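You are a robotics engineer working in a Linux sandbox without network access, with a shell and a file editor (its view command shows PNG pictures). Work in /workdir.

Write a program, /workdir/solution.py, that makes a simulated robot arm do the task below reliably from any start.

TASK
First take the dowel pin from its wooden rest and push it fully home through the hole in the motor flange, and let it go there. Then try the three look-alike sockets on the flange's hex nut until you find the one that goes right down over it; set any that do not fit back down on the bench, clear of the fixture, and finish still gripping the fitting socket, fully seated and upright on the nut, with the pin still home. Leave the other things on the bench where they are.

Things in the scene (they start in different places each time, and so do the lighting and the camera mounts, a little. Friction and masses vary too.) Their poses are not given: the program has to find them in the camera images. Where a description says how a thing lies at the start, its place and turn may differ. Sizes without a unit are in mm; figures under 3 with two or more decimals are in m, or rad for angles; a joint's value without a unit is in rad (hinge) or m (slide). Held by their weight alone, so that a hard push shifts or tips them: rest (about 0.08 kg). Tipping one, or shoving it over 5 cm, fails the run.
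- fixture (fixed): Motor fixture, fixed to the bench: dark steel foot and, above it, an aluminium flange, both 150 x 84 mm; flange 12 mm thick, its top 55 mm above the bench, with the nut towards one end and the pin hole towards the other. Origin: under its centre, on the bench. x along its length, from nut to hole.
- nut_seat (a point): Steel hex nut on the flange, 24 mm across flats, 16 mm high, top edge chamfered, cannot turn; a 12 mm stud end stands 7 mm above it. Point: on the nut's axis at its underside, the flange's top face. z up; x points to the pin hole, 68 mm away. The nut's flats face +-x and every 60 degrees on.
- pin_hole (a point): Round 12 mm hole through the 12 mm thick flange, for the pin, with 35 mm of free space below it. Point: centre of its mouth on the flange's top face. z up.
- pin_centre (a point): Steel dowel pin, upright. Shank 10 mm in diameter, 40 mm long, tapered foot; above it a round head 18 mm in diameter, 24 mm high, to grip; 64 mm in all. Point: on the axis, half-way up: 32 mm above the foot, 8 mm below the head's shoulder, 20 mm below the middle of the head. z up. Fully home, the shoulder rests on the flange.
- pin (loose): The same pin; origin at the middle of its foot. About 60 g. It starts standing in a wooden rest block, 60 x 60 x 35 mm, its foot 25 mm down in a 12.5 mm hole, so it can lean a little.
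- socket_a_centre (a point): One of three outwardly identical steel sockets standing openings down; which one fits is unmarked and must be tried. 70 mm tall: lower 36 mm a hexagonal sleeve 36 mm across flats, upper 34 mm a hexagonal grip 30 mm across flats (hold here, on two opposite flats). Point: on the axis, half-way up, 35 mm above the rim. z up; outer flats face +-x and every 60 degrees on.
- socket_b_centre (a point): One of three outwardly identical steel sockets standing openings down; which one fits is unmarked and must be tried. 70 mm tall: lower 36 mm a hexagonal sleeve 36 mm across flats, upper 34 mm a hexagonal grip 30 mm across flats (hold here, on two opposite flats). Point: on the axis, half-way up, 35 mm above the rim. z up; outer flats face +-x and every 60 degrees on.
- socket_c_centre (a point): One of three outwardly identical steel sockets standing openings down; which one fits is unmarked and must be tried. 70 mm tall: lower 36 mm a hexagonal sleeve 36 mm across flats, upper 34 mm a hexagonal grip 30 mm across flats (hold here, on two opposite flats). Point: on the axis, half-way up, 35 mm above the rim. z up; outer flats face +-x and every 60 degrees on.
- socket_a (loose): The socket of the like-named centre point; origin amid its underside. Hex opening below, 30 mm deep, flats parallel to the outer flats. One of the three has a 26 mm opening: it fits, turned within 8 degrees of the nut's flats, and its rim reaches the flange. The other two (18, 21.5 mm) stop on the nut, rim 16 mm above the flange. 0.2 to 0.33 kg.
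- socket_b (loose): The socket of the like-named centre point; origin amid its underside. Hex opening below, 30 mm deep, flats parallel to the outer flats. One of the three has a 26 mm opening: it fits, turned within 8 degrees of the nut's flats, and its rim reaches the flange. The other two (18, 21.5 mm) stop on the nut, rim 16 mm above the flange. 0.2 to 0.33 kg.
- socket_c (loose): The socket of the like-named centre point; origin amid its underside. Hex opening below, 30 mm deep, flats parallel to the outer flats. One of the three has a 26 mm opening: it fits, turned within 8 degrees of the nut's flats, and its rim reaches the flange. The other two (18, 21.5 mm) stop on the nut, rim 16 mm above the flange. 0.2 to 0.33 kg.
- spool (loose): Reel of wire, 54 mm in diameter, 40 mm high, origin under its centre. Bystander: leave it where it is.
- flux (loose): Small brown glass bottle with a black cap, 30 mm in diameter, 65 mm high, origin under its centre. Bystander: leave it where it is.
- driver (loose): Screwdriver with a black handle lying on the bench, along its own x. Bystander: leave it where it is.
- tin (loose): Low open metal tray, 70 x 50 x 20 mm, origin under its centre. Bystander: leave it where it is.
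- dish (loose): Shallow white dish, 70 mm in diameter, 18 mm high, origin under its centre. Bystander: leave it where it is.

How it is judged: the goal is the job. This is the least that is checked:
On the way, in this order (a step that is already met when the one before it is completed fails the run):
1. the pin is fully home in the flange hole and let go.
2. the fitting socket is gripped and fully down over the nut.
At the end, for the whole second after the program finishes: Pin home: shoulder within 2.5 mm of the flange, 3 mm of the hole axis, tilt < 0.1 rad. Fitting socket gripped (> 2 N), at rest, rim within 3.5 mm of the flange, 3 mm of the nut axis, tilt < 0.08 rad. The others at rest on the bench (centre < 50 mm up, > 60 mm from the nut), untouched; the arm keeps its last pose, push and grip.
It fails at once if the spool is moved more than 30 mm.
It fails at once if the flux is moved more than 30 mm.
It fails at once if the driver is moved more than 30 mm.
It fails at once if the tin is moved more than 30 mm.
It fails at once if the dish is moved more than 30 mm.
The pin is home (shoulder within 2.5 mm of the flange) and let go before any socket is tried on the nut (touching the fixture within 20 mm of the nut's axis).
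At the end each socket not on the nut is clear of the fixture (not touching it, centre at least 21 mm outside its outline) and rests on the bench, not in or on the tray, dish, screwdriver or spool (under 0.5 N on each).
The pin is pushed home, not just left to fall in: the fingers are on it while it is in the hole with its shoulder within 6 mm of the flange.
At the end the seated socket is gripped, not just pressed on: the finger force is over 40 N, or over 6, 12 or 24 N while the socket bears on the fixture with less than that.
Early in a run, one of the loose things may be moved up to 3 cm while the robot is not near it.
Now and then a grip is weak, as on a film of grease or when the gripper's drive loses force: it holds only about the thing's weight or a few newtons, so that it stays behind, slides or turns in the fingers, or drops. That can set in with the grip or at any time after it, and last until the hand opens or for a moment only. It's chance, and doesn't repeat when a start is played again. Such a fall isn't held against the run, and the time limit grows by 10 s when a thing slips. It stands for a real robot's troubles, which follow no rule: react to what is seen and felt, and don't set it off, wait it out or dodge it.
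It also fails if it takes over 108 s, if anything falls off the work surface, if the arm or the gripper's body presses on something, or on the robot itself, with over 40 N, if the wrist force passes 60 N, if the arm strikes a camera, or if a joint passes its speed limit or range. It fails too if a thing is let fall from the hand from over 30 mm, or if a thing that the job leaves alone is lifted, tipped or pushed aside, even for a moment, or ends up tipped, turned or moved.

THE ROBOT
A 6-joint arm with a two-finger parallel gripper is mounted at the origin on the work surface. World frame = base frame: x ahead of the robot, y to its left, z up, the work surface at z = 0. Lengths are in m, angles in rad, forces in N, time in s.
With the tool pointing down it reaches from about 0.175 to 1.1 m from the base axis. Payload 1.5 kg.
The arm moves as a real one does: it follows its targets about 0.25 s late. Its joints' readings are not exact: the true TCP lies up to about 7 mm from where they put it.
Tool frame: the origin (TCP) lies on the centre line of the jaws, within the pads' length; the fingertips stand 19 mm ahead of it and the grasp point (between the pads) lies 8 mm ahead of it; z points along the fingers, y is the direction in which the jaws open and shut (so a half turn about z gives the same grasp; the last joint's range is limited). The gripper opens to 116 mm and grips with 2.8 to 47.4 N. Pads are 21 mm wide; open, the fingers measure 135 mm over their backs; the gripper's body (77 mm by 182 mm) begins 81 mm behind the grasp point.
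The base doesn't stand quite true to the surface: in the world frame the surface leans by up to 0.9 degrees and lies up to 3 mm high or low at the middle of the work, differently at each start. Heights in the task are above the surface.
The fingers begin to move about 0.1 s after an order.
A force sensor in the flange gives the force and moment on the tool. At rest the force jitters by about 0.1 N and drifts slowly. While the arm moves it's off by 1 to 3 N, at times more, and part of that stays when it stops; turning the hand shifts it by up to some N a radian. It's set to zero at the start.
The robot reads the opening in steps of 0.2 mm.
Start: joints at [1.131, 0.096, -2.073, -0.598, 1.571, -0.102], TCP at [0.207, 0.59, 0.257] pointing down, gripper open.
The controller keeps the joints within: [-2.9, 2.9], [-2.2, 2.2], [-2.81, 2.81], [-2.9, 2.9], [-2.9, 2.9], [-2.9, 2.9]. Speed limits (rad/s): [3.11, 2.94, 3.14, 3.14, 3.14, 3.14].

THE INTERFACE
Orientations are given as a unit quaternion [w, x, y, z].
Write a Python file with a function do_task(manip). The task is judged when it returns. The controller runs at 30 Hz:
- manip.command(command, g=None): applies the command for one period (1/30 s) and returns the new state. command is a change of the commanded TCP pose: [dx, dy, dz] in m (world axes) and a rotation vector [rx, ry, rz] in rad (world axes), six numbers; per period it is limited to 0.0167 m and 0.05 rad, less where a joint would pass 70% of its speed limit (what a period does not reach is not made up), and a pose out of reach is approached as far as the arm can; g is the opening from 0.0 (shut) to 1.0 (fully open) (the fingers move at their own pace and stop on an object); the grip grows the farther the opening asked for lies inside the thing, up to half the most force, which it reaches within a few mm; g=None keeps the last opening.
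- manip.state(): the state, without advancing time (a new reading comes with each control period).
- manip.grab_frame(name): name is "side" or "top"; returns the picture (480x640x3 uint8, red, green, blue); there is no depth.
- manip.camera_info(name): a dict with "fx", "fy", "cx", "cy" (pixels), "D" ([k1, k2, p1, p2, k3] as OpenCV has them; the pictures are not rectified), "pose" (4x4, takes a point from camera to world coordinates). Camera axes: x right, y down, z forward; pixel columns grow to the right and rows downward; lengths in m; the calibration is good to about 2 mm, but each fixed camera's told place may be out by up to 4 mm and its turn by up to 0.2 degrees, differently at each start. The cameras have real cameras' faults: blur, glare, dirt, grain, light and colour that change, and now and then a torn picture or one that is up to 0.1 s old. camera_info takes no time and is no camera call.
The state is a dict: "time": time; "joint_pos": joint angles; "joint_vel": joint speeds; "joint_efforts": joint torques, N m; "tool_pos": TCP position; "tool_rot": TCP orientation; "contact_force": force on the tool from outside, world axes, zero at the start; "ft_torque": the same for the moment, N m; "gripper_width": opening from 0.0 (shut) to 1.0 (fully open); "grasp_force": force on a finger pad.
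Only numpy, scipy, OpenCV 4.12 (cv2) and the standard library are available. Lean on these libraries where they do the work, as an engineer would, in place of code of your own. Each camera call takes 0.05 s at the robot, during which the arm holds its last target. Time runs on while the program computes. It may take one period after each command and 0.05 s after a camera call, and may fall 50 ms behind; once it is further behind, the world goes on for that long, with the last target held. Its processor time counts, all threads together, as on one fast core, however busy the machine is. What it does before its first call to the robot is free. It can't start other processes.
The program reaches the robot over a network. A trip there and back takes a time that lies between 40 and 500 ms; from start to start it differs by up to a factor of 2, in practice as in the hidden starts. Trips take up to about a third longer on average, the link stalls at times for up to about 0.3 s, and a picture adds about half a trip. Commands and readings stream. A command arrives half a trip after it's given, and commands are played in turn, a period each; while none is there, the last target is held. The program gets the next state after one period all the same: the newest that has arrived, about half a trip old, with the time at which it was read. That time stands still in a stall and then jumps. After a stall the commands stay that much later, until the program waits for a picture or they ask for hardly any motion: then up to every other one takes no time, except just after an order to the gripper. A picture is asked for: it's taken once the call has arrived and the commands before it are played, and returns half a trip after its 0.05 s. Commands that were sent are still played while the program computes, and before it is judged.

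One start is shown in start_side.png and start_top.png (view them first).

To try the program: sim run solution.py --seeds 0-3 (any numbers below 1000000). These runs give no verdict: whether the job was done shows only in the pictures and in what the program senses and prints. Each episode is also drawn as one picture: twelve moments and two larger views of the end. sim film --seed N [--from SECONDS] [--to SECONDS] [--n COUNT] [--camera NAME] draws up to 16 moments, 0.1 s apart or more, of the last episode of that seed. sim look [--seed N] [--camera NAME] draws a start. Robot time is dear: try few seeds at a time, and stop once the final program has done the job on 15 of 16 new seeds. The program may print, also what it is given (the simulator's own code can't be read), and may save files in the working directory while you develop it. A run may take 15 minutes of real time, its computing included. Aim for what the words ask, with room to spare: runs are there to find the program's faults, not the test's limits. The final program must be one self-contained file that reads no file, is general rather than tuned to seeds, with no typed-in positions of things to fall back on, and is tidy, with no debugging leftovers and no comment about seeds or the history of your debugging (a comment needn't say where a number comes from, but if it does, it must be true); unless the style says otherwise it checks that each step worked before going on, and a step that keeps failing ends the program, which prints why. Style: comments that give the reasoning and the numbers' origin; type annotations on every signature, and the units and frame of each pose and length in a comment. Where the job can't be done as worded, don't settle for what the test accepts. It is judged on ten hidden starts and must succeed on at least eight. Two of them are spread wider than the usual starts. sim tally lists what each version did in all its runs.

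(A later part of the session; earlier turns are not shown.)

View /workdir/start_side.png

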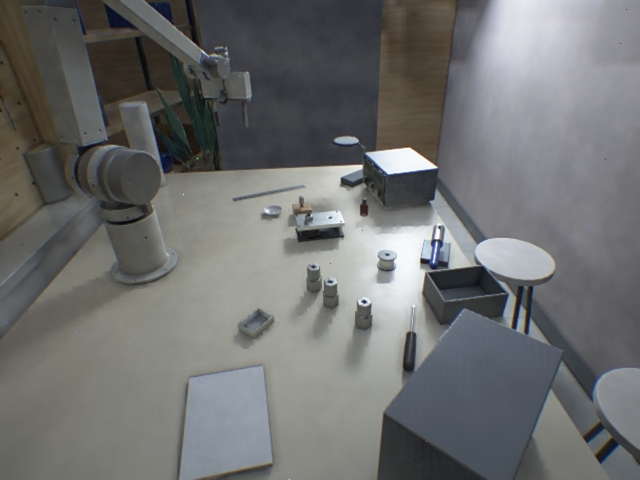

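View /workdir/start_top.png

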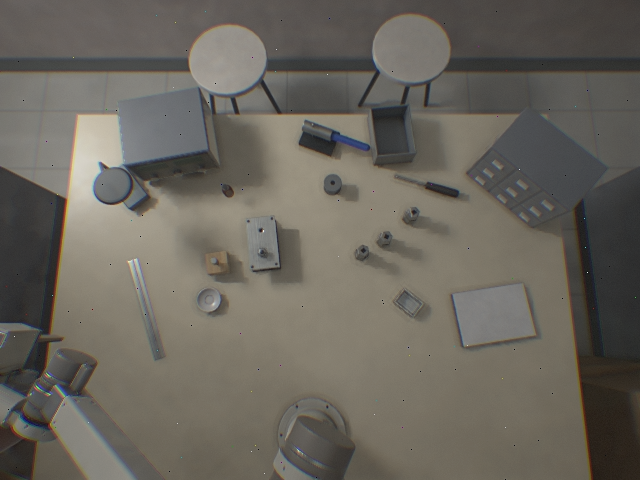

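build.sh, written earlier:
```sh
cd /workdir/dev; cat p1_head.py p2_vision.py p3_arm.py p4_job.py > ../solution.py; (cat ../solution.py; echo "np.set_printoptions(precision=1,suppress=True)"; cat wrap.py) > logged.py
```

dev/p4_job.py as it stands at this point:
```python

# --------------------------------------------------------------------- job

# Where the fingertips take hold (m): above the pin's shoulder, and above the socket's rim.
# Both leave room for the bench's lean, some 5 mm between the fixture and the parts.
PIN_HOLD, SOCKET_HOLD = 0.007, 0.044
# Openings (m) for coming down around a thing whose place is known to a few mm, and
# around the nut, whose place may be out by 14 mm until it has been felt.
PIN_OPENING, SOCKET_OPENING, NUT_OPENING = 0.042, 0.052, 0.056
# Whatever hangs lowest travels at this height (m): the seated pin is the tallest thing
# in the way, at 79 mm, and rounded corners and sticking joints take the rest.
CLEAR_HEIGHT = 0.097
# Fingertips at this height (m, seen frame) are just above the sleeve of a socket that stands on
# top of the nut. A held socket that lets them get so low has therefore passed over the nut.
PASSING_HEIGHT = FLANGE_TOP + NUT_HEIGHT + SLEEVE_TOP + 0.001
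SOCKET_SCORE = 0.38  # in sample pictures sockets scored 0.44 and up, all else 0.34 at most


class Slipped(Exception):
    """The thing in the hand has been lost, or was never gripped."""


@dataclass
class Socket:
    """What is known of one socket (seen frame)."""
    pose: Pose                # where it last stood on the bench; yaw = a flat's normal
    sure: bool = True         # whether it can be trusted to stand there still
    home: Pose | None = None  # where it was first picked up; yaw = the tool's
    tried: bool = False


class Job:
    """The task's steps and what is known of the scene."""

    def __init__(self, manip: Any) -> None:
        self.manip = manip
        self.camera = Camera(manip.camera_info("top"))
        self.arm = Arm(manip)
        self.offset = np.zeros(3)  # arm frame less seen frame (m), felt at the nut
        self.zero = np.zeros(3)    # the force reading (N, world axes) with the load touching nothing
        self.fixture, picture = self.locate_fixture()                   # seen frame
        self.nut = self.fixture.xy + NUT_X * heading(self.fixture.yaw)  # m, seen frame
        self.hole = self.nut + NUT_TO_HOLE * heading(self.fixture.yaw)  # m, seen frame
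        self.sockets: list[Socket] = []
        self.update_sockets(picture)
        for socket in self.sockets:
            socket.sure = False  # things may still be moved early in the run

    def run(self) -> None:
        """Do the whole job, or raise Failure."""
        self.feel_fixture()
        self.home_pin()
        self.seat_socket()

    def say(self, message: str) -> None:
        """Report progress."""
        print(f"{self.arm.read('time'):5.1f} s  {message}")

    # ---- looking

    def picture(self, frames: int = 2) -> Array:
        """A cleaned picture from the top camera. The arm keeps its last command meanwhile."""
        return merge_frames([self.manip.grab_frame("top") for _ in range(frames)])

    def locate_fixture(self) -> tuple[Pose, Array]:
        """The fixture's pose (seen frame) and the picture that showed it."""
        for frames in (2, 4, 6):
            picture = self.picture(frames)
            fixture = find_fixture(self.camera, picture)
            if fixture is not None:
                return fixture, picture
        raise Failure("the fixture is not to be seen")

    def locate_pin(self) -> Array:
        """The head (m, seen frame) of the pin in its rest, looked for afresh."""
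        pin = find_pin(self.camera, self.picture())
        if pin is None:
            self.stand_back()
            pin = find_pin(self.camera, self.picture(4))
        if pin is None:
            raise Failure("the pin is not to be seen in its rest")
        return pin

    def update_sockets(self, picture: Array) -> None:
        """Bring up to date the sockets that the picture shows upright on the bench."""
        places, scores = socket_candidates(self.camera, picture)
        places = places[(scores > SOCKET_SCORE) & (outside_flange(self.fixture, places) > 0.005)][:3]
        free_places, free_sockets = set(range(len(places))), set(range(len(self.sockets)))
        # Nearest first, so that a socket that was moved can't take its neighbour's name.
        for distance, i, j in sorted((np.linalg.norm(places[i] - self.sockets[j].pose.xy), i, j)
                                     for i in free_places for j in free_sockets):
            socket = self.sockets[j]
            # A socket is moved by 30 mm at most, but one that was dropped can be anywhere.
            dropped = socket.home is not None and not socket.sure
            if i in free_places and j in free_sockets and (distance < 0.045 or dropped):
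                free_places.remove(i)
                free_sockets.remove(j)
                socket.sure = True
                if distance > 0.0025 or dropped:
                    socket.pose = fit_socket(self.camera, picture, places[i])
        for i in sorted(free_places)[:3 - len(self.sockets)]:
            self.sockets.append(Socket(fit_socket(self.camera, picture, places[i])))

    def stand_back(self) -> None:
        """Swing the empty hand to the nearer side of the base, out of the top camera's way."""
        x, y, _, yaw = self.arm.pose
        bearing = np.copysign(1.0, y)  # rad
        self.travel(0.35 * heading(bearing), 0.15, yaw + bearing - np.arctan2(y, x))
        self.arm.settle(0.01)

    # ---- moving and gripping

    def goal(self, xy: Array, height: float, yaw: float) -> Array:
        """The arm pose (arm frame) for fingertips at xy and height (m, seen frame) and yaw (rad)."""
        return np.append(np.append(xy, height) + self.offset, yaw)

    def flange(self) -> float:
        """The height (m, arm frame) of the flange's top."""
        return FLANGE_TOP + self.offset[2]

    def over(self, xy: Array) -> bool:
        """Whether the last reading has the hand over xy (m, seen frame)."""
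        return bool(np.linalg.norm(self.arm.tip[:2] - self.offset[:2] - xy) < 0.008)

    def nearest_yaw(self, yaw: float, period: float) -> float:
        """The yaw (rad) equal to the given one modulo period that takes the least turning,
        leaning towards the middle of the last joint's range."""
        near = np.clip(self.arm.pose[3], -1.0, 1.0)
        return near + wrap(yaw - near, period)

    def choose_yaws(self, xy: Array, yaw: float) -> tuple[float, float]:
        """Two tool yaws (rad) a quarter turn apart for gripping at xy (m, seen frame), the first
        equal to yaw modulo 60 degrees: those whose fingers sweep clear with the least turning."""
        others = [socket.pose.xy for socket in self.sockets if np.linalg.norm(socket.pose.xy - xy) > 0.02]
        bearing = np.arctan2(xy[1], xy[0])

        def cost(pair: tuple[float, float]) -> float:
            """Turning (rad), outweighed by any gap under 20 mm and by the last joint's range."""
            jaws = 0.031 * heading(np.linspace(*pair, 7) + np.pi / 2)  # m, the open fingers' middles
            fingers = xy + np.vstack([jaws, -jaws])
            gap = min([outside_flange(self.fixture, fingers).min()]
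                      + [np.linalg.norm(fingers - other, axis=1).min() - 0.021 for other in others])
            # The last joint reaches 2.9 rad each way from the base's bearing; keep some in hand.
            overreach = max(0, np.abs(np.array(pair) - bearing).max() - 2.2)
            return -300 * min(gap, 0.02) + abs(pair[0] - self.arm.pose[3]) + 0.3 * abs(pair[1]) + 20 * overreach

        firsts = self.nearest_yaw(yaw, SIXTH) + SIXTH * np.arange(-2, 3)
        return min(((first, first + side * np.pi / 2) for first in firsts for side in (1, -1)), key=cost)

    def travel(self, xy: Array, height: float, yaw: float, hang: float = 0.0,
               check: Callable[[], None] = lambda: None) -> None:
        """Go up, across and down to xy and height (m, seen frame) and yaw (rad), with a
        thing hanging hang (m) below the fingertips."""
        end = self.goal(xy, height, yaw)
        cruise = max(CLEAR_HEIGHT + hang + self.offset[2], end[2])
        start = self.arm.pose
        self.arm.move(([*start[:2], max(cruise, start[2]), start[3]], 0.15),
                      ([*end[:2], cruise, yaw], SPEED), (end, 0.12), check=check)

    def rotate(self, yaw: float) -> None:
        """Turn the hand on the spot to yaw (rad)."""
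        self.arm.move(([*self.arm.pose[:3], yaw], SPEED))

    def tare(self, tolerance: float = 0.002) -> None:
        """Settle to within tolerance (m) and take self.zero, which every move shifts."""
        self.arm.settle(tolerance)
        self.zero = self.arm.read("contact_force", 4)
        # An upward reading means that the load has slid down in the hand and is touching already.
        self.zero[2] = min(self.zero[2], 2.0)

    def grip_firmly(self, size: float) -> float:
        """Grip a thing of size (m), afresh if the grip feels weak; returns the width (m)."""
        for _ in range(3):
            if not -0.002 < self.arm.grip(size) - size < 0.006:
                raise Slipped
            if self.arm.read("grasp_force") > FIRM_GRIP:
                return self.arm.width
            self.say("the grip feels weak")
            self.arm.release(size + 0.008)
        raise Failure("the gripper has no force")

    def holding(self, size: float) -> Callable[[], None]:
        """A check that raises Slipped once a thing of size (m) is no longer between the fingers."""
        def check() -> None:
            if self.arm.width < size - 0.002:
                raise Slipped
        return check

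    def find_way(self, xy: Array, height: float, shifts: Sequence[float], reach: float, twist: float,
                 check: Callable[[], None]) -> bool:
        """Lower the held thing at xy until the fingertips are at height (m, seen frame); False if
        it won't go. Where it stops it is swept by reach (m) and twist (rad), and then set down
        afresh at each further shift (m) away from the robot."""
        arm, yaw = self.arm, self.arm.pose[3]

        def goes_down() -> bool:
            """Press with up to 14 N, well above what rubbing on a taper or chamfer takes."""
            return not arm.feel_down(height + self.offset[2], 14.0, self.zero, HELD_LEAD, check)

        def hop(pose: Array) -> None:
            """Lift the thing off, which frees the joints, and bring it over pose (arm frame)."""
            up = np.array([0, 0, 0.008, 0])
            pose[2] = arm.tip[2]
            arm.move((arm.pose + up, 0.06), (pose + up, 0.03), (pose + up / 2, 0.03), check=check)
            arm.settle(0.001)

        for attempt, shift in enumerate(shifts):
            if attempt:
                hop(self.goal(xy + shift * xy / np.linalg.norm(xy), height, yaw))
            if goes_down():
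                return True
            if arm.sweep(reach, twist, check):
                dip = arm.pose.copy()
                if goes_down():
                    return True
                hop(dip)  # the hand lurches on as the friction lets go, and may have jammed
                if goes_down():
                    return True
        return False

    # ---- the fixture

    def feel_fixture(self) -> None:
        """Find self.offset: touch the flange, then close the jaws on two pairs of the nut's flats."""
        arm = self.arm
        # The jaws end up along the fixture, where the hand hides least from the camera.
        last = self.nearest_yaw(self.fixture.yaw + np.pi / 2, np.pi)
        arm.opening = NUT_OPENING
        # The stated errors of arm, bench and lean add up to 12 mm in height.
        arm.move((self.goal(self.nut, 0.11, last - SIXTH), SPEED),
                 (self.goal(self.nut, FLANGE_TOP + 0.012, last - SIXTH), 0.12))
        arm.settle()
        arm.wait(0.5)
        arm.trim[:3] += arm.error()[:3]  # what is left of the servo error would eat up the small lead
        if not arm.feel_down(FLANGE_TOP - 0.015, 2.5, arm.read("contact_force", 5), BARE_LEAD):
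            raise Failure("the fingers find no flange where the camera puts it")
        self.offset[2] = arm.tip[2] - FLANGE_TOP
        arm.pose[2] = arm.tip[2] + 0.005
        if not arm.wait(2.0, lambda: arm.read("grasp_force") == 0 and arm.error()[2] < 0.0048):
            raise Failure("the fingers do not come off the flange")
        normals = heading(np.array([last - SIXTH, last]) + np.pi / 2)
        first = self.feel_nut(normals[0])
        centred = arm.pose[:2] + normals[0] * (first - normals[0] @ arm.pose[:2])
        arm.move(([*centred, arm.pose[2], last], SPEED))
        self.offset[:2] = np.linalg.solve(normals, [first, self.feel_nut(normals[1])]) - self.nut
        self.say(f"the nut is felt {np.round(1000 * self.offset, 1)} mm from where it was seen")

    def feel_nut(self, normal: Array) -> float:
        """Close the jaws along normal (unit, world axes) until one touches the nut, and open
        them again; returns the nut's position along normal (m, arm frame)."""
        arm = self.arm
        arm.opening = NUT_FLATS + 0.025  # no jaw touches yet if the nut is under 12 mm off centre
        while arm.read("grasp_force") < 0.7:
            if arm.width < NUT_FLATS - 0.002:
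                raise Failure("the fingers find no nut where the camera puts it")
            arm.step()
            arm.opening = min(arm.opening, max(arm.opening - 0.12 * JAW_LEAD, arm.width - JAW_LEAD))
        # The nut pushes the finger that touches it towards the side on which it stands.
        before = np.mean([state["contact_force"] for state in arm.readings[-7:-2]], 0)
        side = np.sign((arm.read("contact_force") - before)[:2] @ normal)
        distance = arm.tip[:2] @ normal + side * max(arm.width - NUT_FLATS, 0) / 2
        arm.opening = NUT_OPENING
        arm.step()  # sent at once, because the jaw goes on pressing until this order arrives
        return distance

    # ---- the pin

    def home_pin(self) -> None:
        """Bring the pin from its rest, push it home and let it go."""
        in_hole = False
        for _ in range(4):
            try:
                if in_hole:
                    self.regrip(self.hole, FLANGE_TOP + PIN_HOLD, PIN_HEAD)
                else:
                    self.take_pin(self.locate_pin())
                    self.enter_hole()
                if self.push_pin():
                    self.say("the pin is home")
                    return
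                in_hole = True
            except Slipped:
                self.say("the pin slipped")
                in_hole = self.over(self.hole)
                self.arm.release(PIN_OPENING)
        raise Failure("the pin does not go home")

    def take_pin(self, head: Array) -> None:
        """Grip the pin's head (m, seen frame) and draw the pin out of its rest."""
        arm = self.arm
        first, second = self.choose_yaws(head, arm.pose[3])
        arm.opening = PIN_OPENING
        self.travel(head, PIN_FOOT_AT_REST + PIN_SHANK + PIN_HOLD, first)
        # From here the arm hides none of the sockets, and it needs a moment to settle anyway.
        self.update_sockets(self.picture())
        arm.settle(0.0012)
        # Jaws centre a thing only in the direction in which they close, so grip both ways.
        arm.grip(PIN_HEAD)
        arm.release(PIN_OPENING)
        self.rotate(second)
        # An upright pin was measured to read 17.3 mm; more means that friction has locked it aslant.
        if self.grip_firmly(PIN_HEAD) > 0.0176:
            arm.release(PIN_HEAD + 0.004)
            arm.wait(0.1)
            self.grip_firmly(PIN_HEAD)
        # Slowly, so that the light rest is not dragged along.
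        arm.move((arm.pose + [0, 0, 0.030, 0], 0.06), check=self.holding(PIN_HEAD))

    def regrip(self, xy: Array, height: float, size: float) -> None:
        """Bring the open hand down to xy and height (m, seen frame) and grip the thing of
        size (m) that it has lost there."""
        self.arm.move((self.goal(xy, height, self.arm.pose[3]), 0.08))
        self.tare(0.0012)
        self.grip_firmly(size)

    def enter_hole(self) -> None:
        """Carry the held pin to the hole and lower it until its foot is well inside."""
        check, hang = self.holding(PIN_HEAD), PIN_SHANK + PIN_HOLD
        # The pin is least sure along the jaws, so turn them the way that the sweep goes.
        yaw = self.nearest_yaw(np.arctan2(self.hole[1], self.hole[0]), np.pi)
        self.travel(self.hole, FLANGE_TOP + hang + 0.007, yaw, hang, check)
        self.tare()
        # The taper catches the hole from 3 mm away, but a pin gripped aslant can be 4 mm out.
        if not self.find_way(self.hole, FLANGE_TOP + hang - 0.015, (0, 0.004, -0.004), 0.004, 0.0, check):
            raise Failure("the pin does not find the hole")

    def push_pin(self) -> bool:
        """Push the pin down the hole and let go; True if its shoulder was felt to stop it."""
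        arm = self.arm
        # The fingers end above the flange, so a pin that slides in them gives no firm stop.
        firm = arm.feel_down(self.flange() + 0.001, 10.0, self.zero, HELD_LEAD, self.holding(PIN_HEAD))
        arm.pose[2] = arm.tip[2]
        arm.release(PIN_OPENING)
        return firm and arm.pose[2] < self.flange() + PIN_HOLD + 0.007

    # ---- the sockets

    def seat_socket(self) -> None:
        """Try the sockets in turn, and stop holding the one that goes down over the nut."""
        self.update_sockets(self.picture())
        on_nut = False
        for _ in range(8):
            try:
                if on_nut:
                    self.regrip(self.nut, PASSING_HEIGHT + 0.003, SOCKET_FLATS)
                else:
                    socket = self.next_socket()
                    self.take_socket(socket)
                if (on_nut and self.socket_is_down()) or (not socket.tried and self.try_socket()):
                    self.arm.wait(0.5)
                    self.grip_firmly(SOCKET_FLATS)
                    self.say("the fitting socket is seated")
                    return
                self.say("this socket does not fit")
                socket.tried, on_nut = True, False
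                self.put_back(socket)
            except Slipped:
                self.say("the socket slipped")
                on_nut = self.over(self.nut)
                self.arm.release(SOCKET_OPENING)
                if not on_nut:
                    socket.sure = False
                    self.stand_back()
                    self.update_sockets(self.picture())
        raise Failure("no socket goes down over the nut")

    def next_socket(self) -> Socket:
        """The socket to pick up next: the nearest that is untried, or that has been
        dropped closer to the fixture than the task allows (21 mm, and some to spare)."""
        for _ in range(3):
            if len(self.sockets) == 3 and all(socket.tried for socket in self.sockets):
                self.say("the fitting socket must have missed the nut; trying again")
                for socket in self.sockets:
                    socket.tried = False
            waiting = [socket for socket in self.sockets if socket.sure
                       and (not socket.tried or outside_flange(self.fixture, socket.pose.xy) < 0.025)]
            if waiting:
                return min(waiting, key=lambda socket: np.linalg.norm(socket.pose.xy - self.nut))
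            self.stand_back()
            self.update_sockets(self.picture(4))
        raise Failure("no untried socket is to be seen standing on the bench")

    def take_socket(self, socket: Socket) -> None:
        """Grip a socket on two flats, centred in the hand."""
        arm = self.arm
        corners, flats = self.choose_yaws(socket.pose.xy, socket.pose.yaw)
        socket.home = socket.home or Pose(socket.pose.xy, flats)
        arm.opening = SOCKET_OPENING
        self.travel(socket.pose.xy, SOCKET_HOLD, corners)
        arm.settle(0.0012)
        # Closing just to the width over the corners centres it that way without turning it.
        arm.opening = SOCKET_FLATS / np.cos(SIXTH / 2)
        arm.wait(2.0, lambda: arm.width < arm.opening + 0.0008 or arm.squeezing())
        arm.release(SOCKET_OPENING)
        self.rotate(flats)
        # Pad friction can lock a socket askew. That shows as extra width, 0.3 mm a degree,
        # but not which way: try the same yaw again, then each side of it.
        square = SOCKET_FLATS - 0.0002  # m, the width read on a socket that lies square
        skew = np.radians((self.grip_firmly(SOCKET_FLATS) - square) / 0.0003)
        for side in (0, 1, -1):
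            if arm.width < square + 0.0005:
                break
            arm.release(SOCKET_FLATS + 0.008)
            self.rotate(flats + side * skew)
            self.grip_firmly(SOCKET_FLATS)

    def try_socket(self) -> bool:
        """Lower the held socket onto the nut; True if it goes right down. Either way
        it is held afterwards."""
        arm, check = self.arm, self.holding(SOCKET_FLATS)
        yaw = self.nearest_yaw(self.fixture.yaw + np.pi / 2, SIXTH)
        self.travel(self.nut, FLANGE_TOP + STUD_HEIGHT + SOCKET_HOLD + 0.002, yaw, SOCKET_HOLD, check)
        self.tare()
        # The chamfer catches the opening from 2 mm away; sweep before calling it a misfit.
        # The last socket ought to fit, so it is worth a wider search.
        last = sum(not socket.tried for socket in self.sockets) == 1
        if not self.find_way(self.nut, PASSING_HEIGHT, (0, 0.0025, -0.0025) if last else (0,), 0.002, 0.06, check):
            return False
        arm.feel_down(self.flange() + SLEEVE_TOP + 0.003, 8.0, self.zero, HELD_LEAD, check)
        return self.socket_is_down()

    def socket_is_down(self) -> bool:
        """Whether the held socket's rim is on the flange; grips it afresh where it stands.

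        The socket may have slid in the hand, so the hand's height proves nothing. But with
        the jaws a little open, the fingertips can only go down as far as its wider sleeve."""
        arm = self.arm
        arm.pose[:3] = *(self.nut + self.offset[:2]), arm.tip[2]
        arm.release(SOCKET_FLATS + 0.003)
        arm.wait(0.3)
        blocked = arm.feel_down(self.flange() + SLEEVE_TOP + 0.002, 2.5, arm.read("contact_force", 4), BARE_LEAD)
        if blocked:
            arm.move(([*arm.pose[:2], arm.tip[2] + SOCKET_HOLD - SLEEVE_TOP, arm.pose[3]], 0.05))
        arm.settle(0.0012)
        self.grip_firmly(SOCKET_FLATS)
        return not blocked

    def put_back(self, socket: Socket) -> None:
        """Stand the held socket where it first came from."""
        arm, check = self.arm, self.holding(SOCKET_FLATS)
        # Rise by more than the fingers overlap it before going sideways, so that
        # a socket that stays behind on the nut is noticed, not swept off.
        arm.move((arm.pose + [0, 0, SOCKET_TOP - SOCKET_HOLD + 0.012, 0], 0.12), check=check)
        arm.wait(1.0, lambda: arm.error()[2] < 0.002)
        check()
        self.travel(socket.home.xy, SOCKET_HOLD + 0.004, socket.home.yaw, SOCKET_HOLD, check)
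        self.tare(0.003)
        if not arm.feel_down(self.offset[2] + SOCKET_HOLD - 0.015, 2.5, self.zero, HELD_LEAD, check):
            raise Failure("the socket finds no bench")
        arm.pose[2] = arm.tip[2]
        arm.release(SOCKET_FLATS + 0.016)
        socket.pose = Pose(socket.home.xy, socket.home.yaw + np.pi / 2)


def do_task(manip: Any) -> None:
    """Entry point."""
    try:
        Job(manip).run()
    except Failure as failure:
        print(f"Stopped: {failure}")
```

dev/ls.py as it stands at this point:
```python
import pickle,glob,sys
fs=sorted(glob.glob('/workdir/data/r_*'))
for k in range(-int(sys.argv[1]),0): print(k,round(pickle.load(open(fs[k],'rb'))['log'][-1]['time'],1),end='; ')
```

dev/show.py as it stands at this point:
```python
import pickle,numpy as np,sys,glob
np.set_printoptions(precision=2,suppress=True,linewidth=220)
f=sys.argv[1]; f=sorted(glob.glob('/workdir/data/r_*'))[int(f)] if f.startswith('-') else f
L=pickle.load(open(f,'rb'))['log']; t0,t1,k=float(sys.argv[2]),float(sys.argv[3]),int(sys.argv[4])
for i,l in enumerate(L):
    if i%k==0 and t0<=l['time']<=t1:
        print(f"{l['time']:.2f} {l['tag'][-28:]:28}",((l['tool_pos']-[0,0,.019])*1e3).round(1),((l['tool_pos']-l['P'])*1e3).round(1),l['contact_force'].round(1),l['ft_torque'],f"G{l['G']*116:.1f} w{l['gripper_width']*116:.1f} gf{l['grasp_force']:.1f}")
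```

```bash
cd /workdir; python3 - <<'E'
p='dev/p4_job.py'; s=open(p).read()
def rep(a,b):
    global s
    assert s.count(a)==1,a
    s=s.replace(a,b)
rep('''        while arm.read("grasp_force") < 0.7:
            if arm.width < NUT_FLATS - 0.002:
''','''        deadline = arm.read("time") + 10
        while arm.read("grasp_force") < 0.7:
            if arm.width < NUT_FLATS - 0.002 or arm.read("time") > deadline:
''')
rep('''        self.tare(0.0012)
        self.grip_firmly(size)
''','''        self.tare(0.0012)
        try:
            self.grip_firmly(size)
        except Slipped:
            raise Failure("the thing lost over the fixture is not there to be gripped again") from None
''')
rep('''SOCKET_HOLD + 0.012, 0], 0.12), check=check)
        arm.wait(1.0, lambda: arm.error()[2] < 0.002)''','''SOCKET_HOLD + 0.016, 0], 0.12), check=check)
        arm.wait(1.0, lambda: arm.error()[2] < 0.006)''')
rep('''            up = np.array([0, 0, 0.008, 0])
            pose[2] = arm.tip[2]
            arm.move((arm.pose + up, 0.06), (pose + up, 0.03), (pose + up / 2, 0.03), check=check)
''','''            up, level = np.array([0, 0, 0.008, 0]), np.array([*pose[:2], arm.tip[2], pose[3]])
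            arm.move((arm.pose + up, 0.06), (level + up, 0.03), (level + up / 2, 0.03), check=check)
''')
open(p,'w').write(s)
E
cat > dev/rep.py <<'E'
"""Per-run digest of the newest logs."""
import pickle,glob,sys,itertools,numpy as np
np.set_printoptions(precision=1,suppress=True,linewidth=200)
for f in sorted(glob.glob('/workdir/data/r_*'))[-int(sys.argv[1]):]:
    L=pickle.load(open(f,'rb'))['log']
    F=np.array([np.linalg.norm(l['contact_force']) for l in L]); i=F.argmax()
    print(f"== {f[-18:]} end {L[-1]['time']:.1f} peakF {F[i]:.0f} at {L[i]['time']:.1f} {L[i]['tag']}  final F {L[-1]['contact_force']} gf {L[-1]['grasp_force']:.1f} w {L[-1]['gripper_width']*116:.1f}")
    z0=None; out=[]
    for k,g in itertools.groupby(L,lambda l:l['tag']):
        g=list(g); l=g[-1]; z=l['tool_pos'][2]*1e3-19; d=l['time']-g[0]['time']
        if k.endswith('feel_fixture.feel_down'): z0=z
        if z0 is None: continue
        n=k.split('.')
        if n[-1]=='feel_down': out.append(f"{n[-2][:9]}@{z-z0:.1f}({d:.1f}s)")
        elif n[-1]=='sweep': out.append(f"SWEEP({d:.1f}s)")
        elif 'hop' in n and n[-1]=='move': out.append('HOP')
        elif n[-2:]==['grip','wait']: out.append(f"w{l['gripper_width']*116:.1f}")
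        elif 'stand_back' in n and n[-1]=='move': out.append('STANDBACK')
        w=[x['time'] for x in g if x['G']*116<x['gripper_width']*116-3 and 3<x['grasp_force']<17 and n[-1] in('move','feel_down','sweep')]
        if len(w)>3: out.append(f"WEAK{w[0]:.1f}-{w[-1]:.1f}")
    print('  ',' '.join(out))
E
sh dev/build.sh; sim run dev/logged.py --seeds 0,5,100,101; python3 dev/rep.py 4
```

```text
seed 0: ran (64.83 s, 0.47 s of it while the program computed)
  peaks (forces smoothed over 0.04 s; joint_speed as a share of its limit): {'wrist_N': 40.61, 'joint_speed': 0.5}
  printed:
     16.8 s  the nut is felt [-7.5 -3.  -0.4] mm from where it was seen
     37.1 s  the pin is home
     43.0 s  the socket slipped
     63.4 s  the fitting socket is seated
seed 5: ran (55.78 s, 0.47 s of it while the program computed)
  peaks (forces smoothed over 0.04 s; joint_speed as a share of its limit): {'wrist_N': 50.49, 'joint_speed': 0.43}
  printed:
     18.6 s  the nut is felt [-1.9 -3.5 -3. ] mm from where it was seen
     36.5 s  the pin is home
     54.3 s  the fitting socket is seated
seed 100: ran (70.88 s, 0.38 s of it while the program computed)
  peaks (forces smoothed over 0.04 s; joint_speed as a share of its limit): {'wrist_N': 28.49, 'joint_speed': 0.54}
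  printed:
     24.9 s  the nut is felt [-0.8  1.9 -4.2] mm from where it was seen
     46.7 s  the pin is home
     69.4 s  the fitting socket is seated
seed 101: ran (56.73 s, 0.38 s of it while the program computed)
  peaks (forces smoothed over 0.04 s; joint_speed as a share of its limit): {'wrist_N': 28.06, 'joint_speed': 0.54}
  printed:
     18.5 s  the nut is felt [-3.1 -2.5 -6.5] mm from where it was seen
     36.6 s  the pin is home
     55.3 s  the fitting socket is seated
seed 0 drawn, picture: /workdir/pics/film_47_0.png
seed 5 drawn, picture: /workdir/pics/film_47_5.png
seed 100 drawn, picture: /workdir/pics/film_47_100.png
seed 101 drawn, picture: /workdir/pics/film_47_101.png
4 run
== 1799224131.824.pkl end 54.3 peakF 21 at 50.2 socket_is_down.release.wait  final F [-0.6 -0.2  4.5] gf 23.6 w 29.8
   feel_fixt@0.0(6.0s) w17.3 w17.3 goes_down@32.4(4.2s) push_pin@9.1(4.7s) w29.8 goes_down@53.4(3.7s) try_socke@44.5(1.9s) socket_is@38.5(2.7s) w29.8 w29.8
== 1799224133.310.pkl end 55.3 peakF 28 at 52.0 socket_is_down.release.wait  final F [ 2.5 -0.3  1.9] gf 23.7 w 29.8
   feel_fixt@0.0(7.1s) w17.3 w17.3 goes_down@32.5(4.6s) push_pin@7.6(4.7s) w30.4 w30.4 w30.0 goes_down@53.4(3.1s) try_socke@41.8(2.4s) socket_is@38.5(1.9s) w29.8 w29.8
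== 1799224142.664.pkl end 69.4 peakF 32 at 15.6 run.feel_fixture.wait  final F [-4.   4.6  2.1] gf 23.6 w 29.8
   feel_fixt@0.0(11.5s) w17.3 w17.3 goes_down@32.5(6.1s) push_pin@8.5(6.5s) w29.8 goes_down@53.4(4.5s) try_socke@45.0(2.5s) socket_is@38.4(5.4s) w29.8 w29.8
== 1799224146.554.pkl end 63.4 peakF 29 at 10.6 run.feel_fixture.wait  final F [ 6.7 -6.9  2. ] gf 23.7 w 29.8
   feel_fixt@0.0(6.4s) w17.3 w17.5 goes_down@32.5(5.6s) push_pin@6.0(5.6s) w30.0 WEAK42.5-43.0 STANDBACK w29.8 goes_down@53.4(3.9s) try_socke@44.9(2.1s) socket_is@38.4(4.0s) w29.8 w29.8
```

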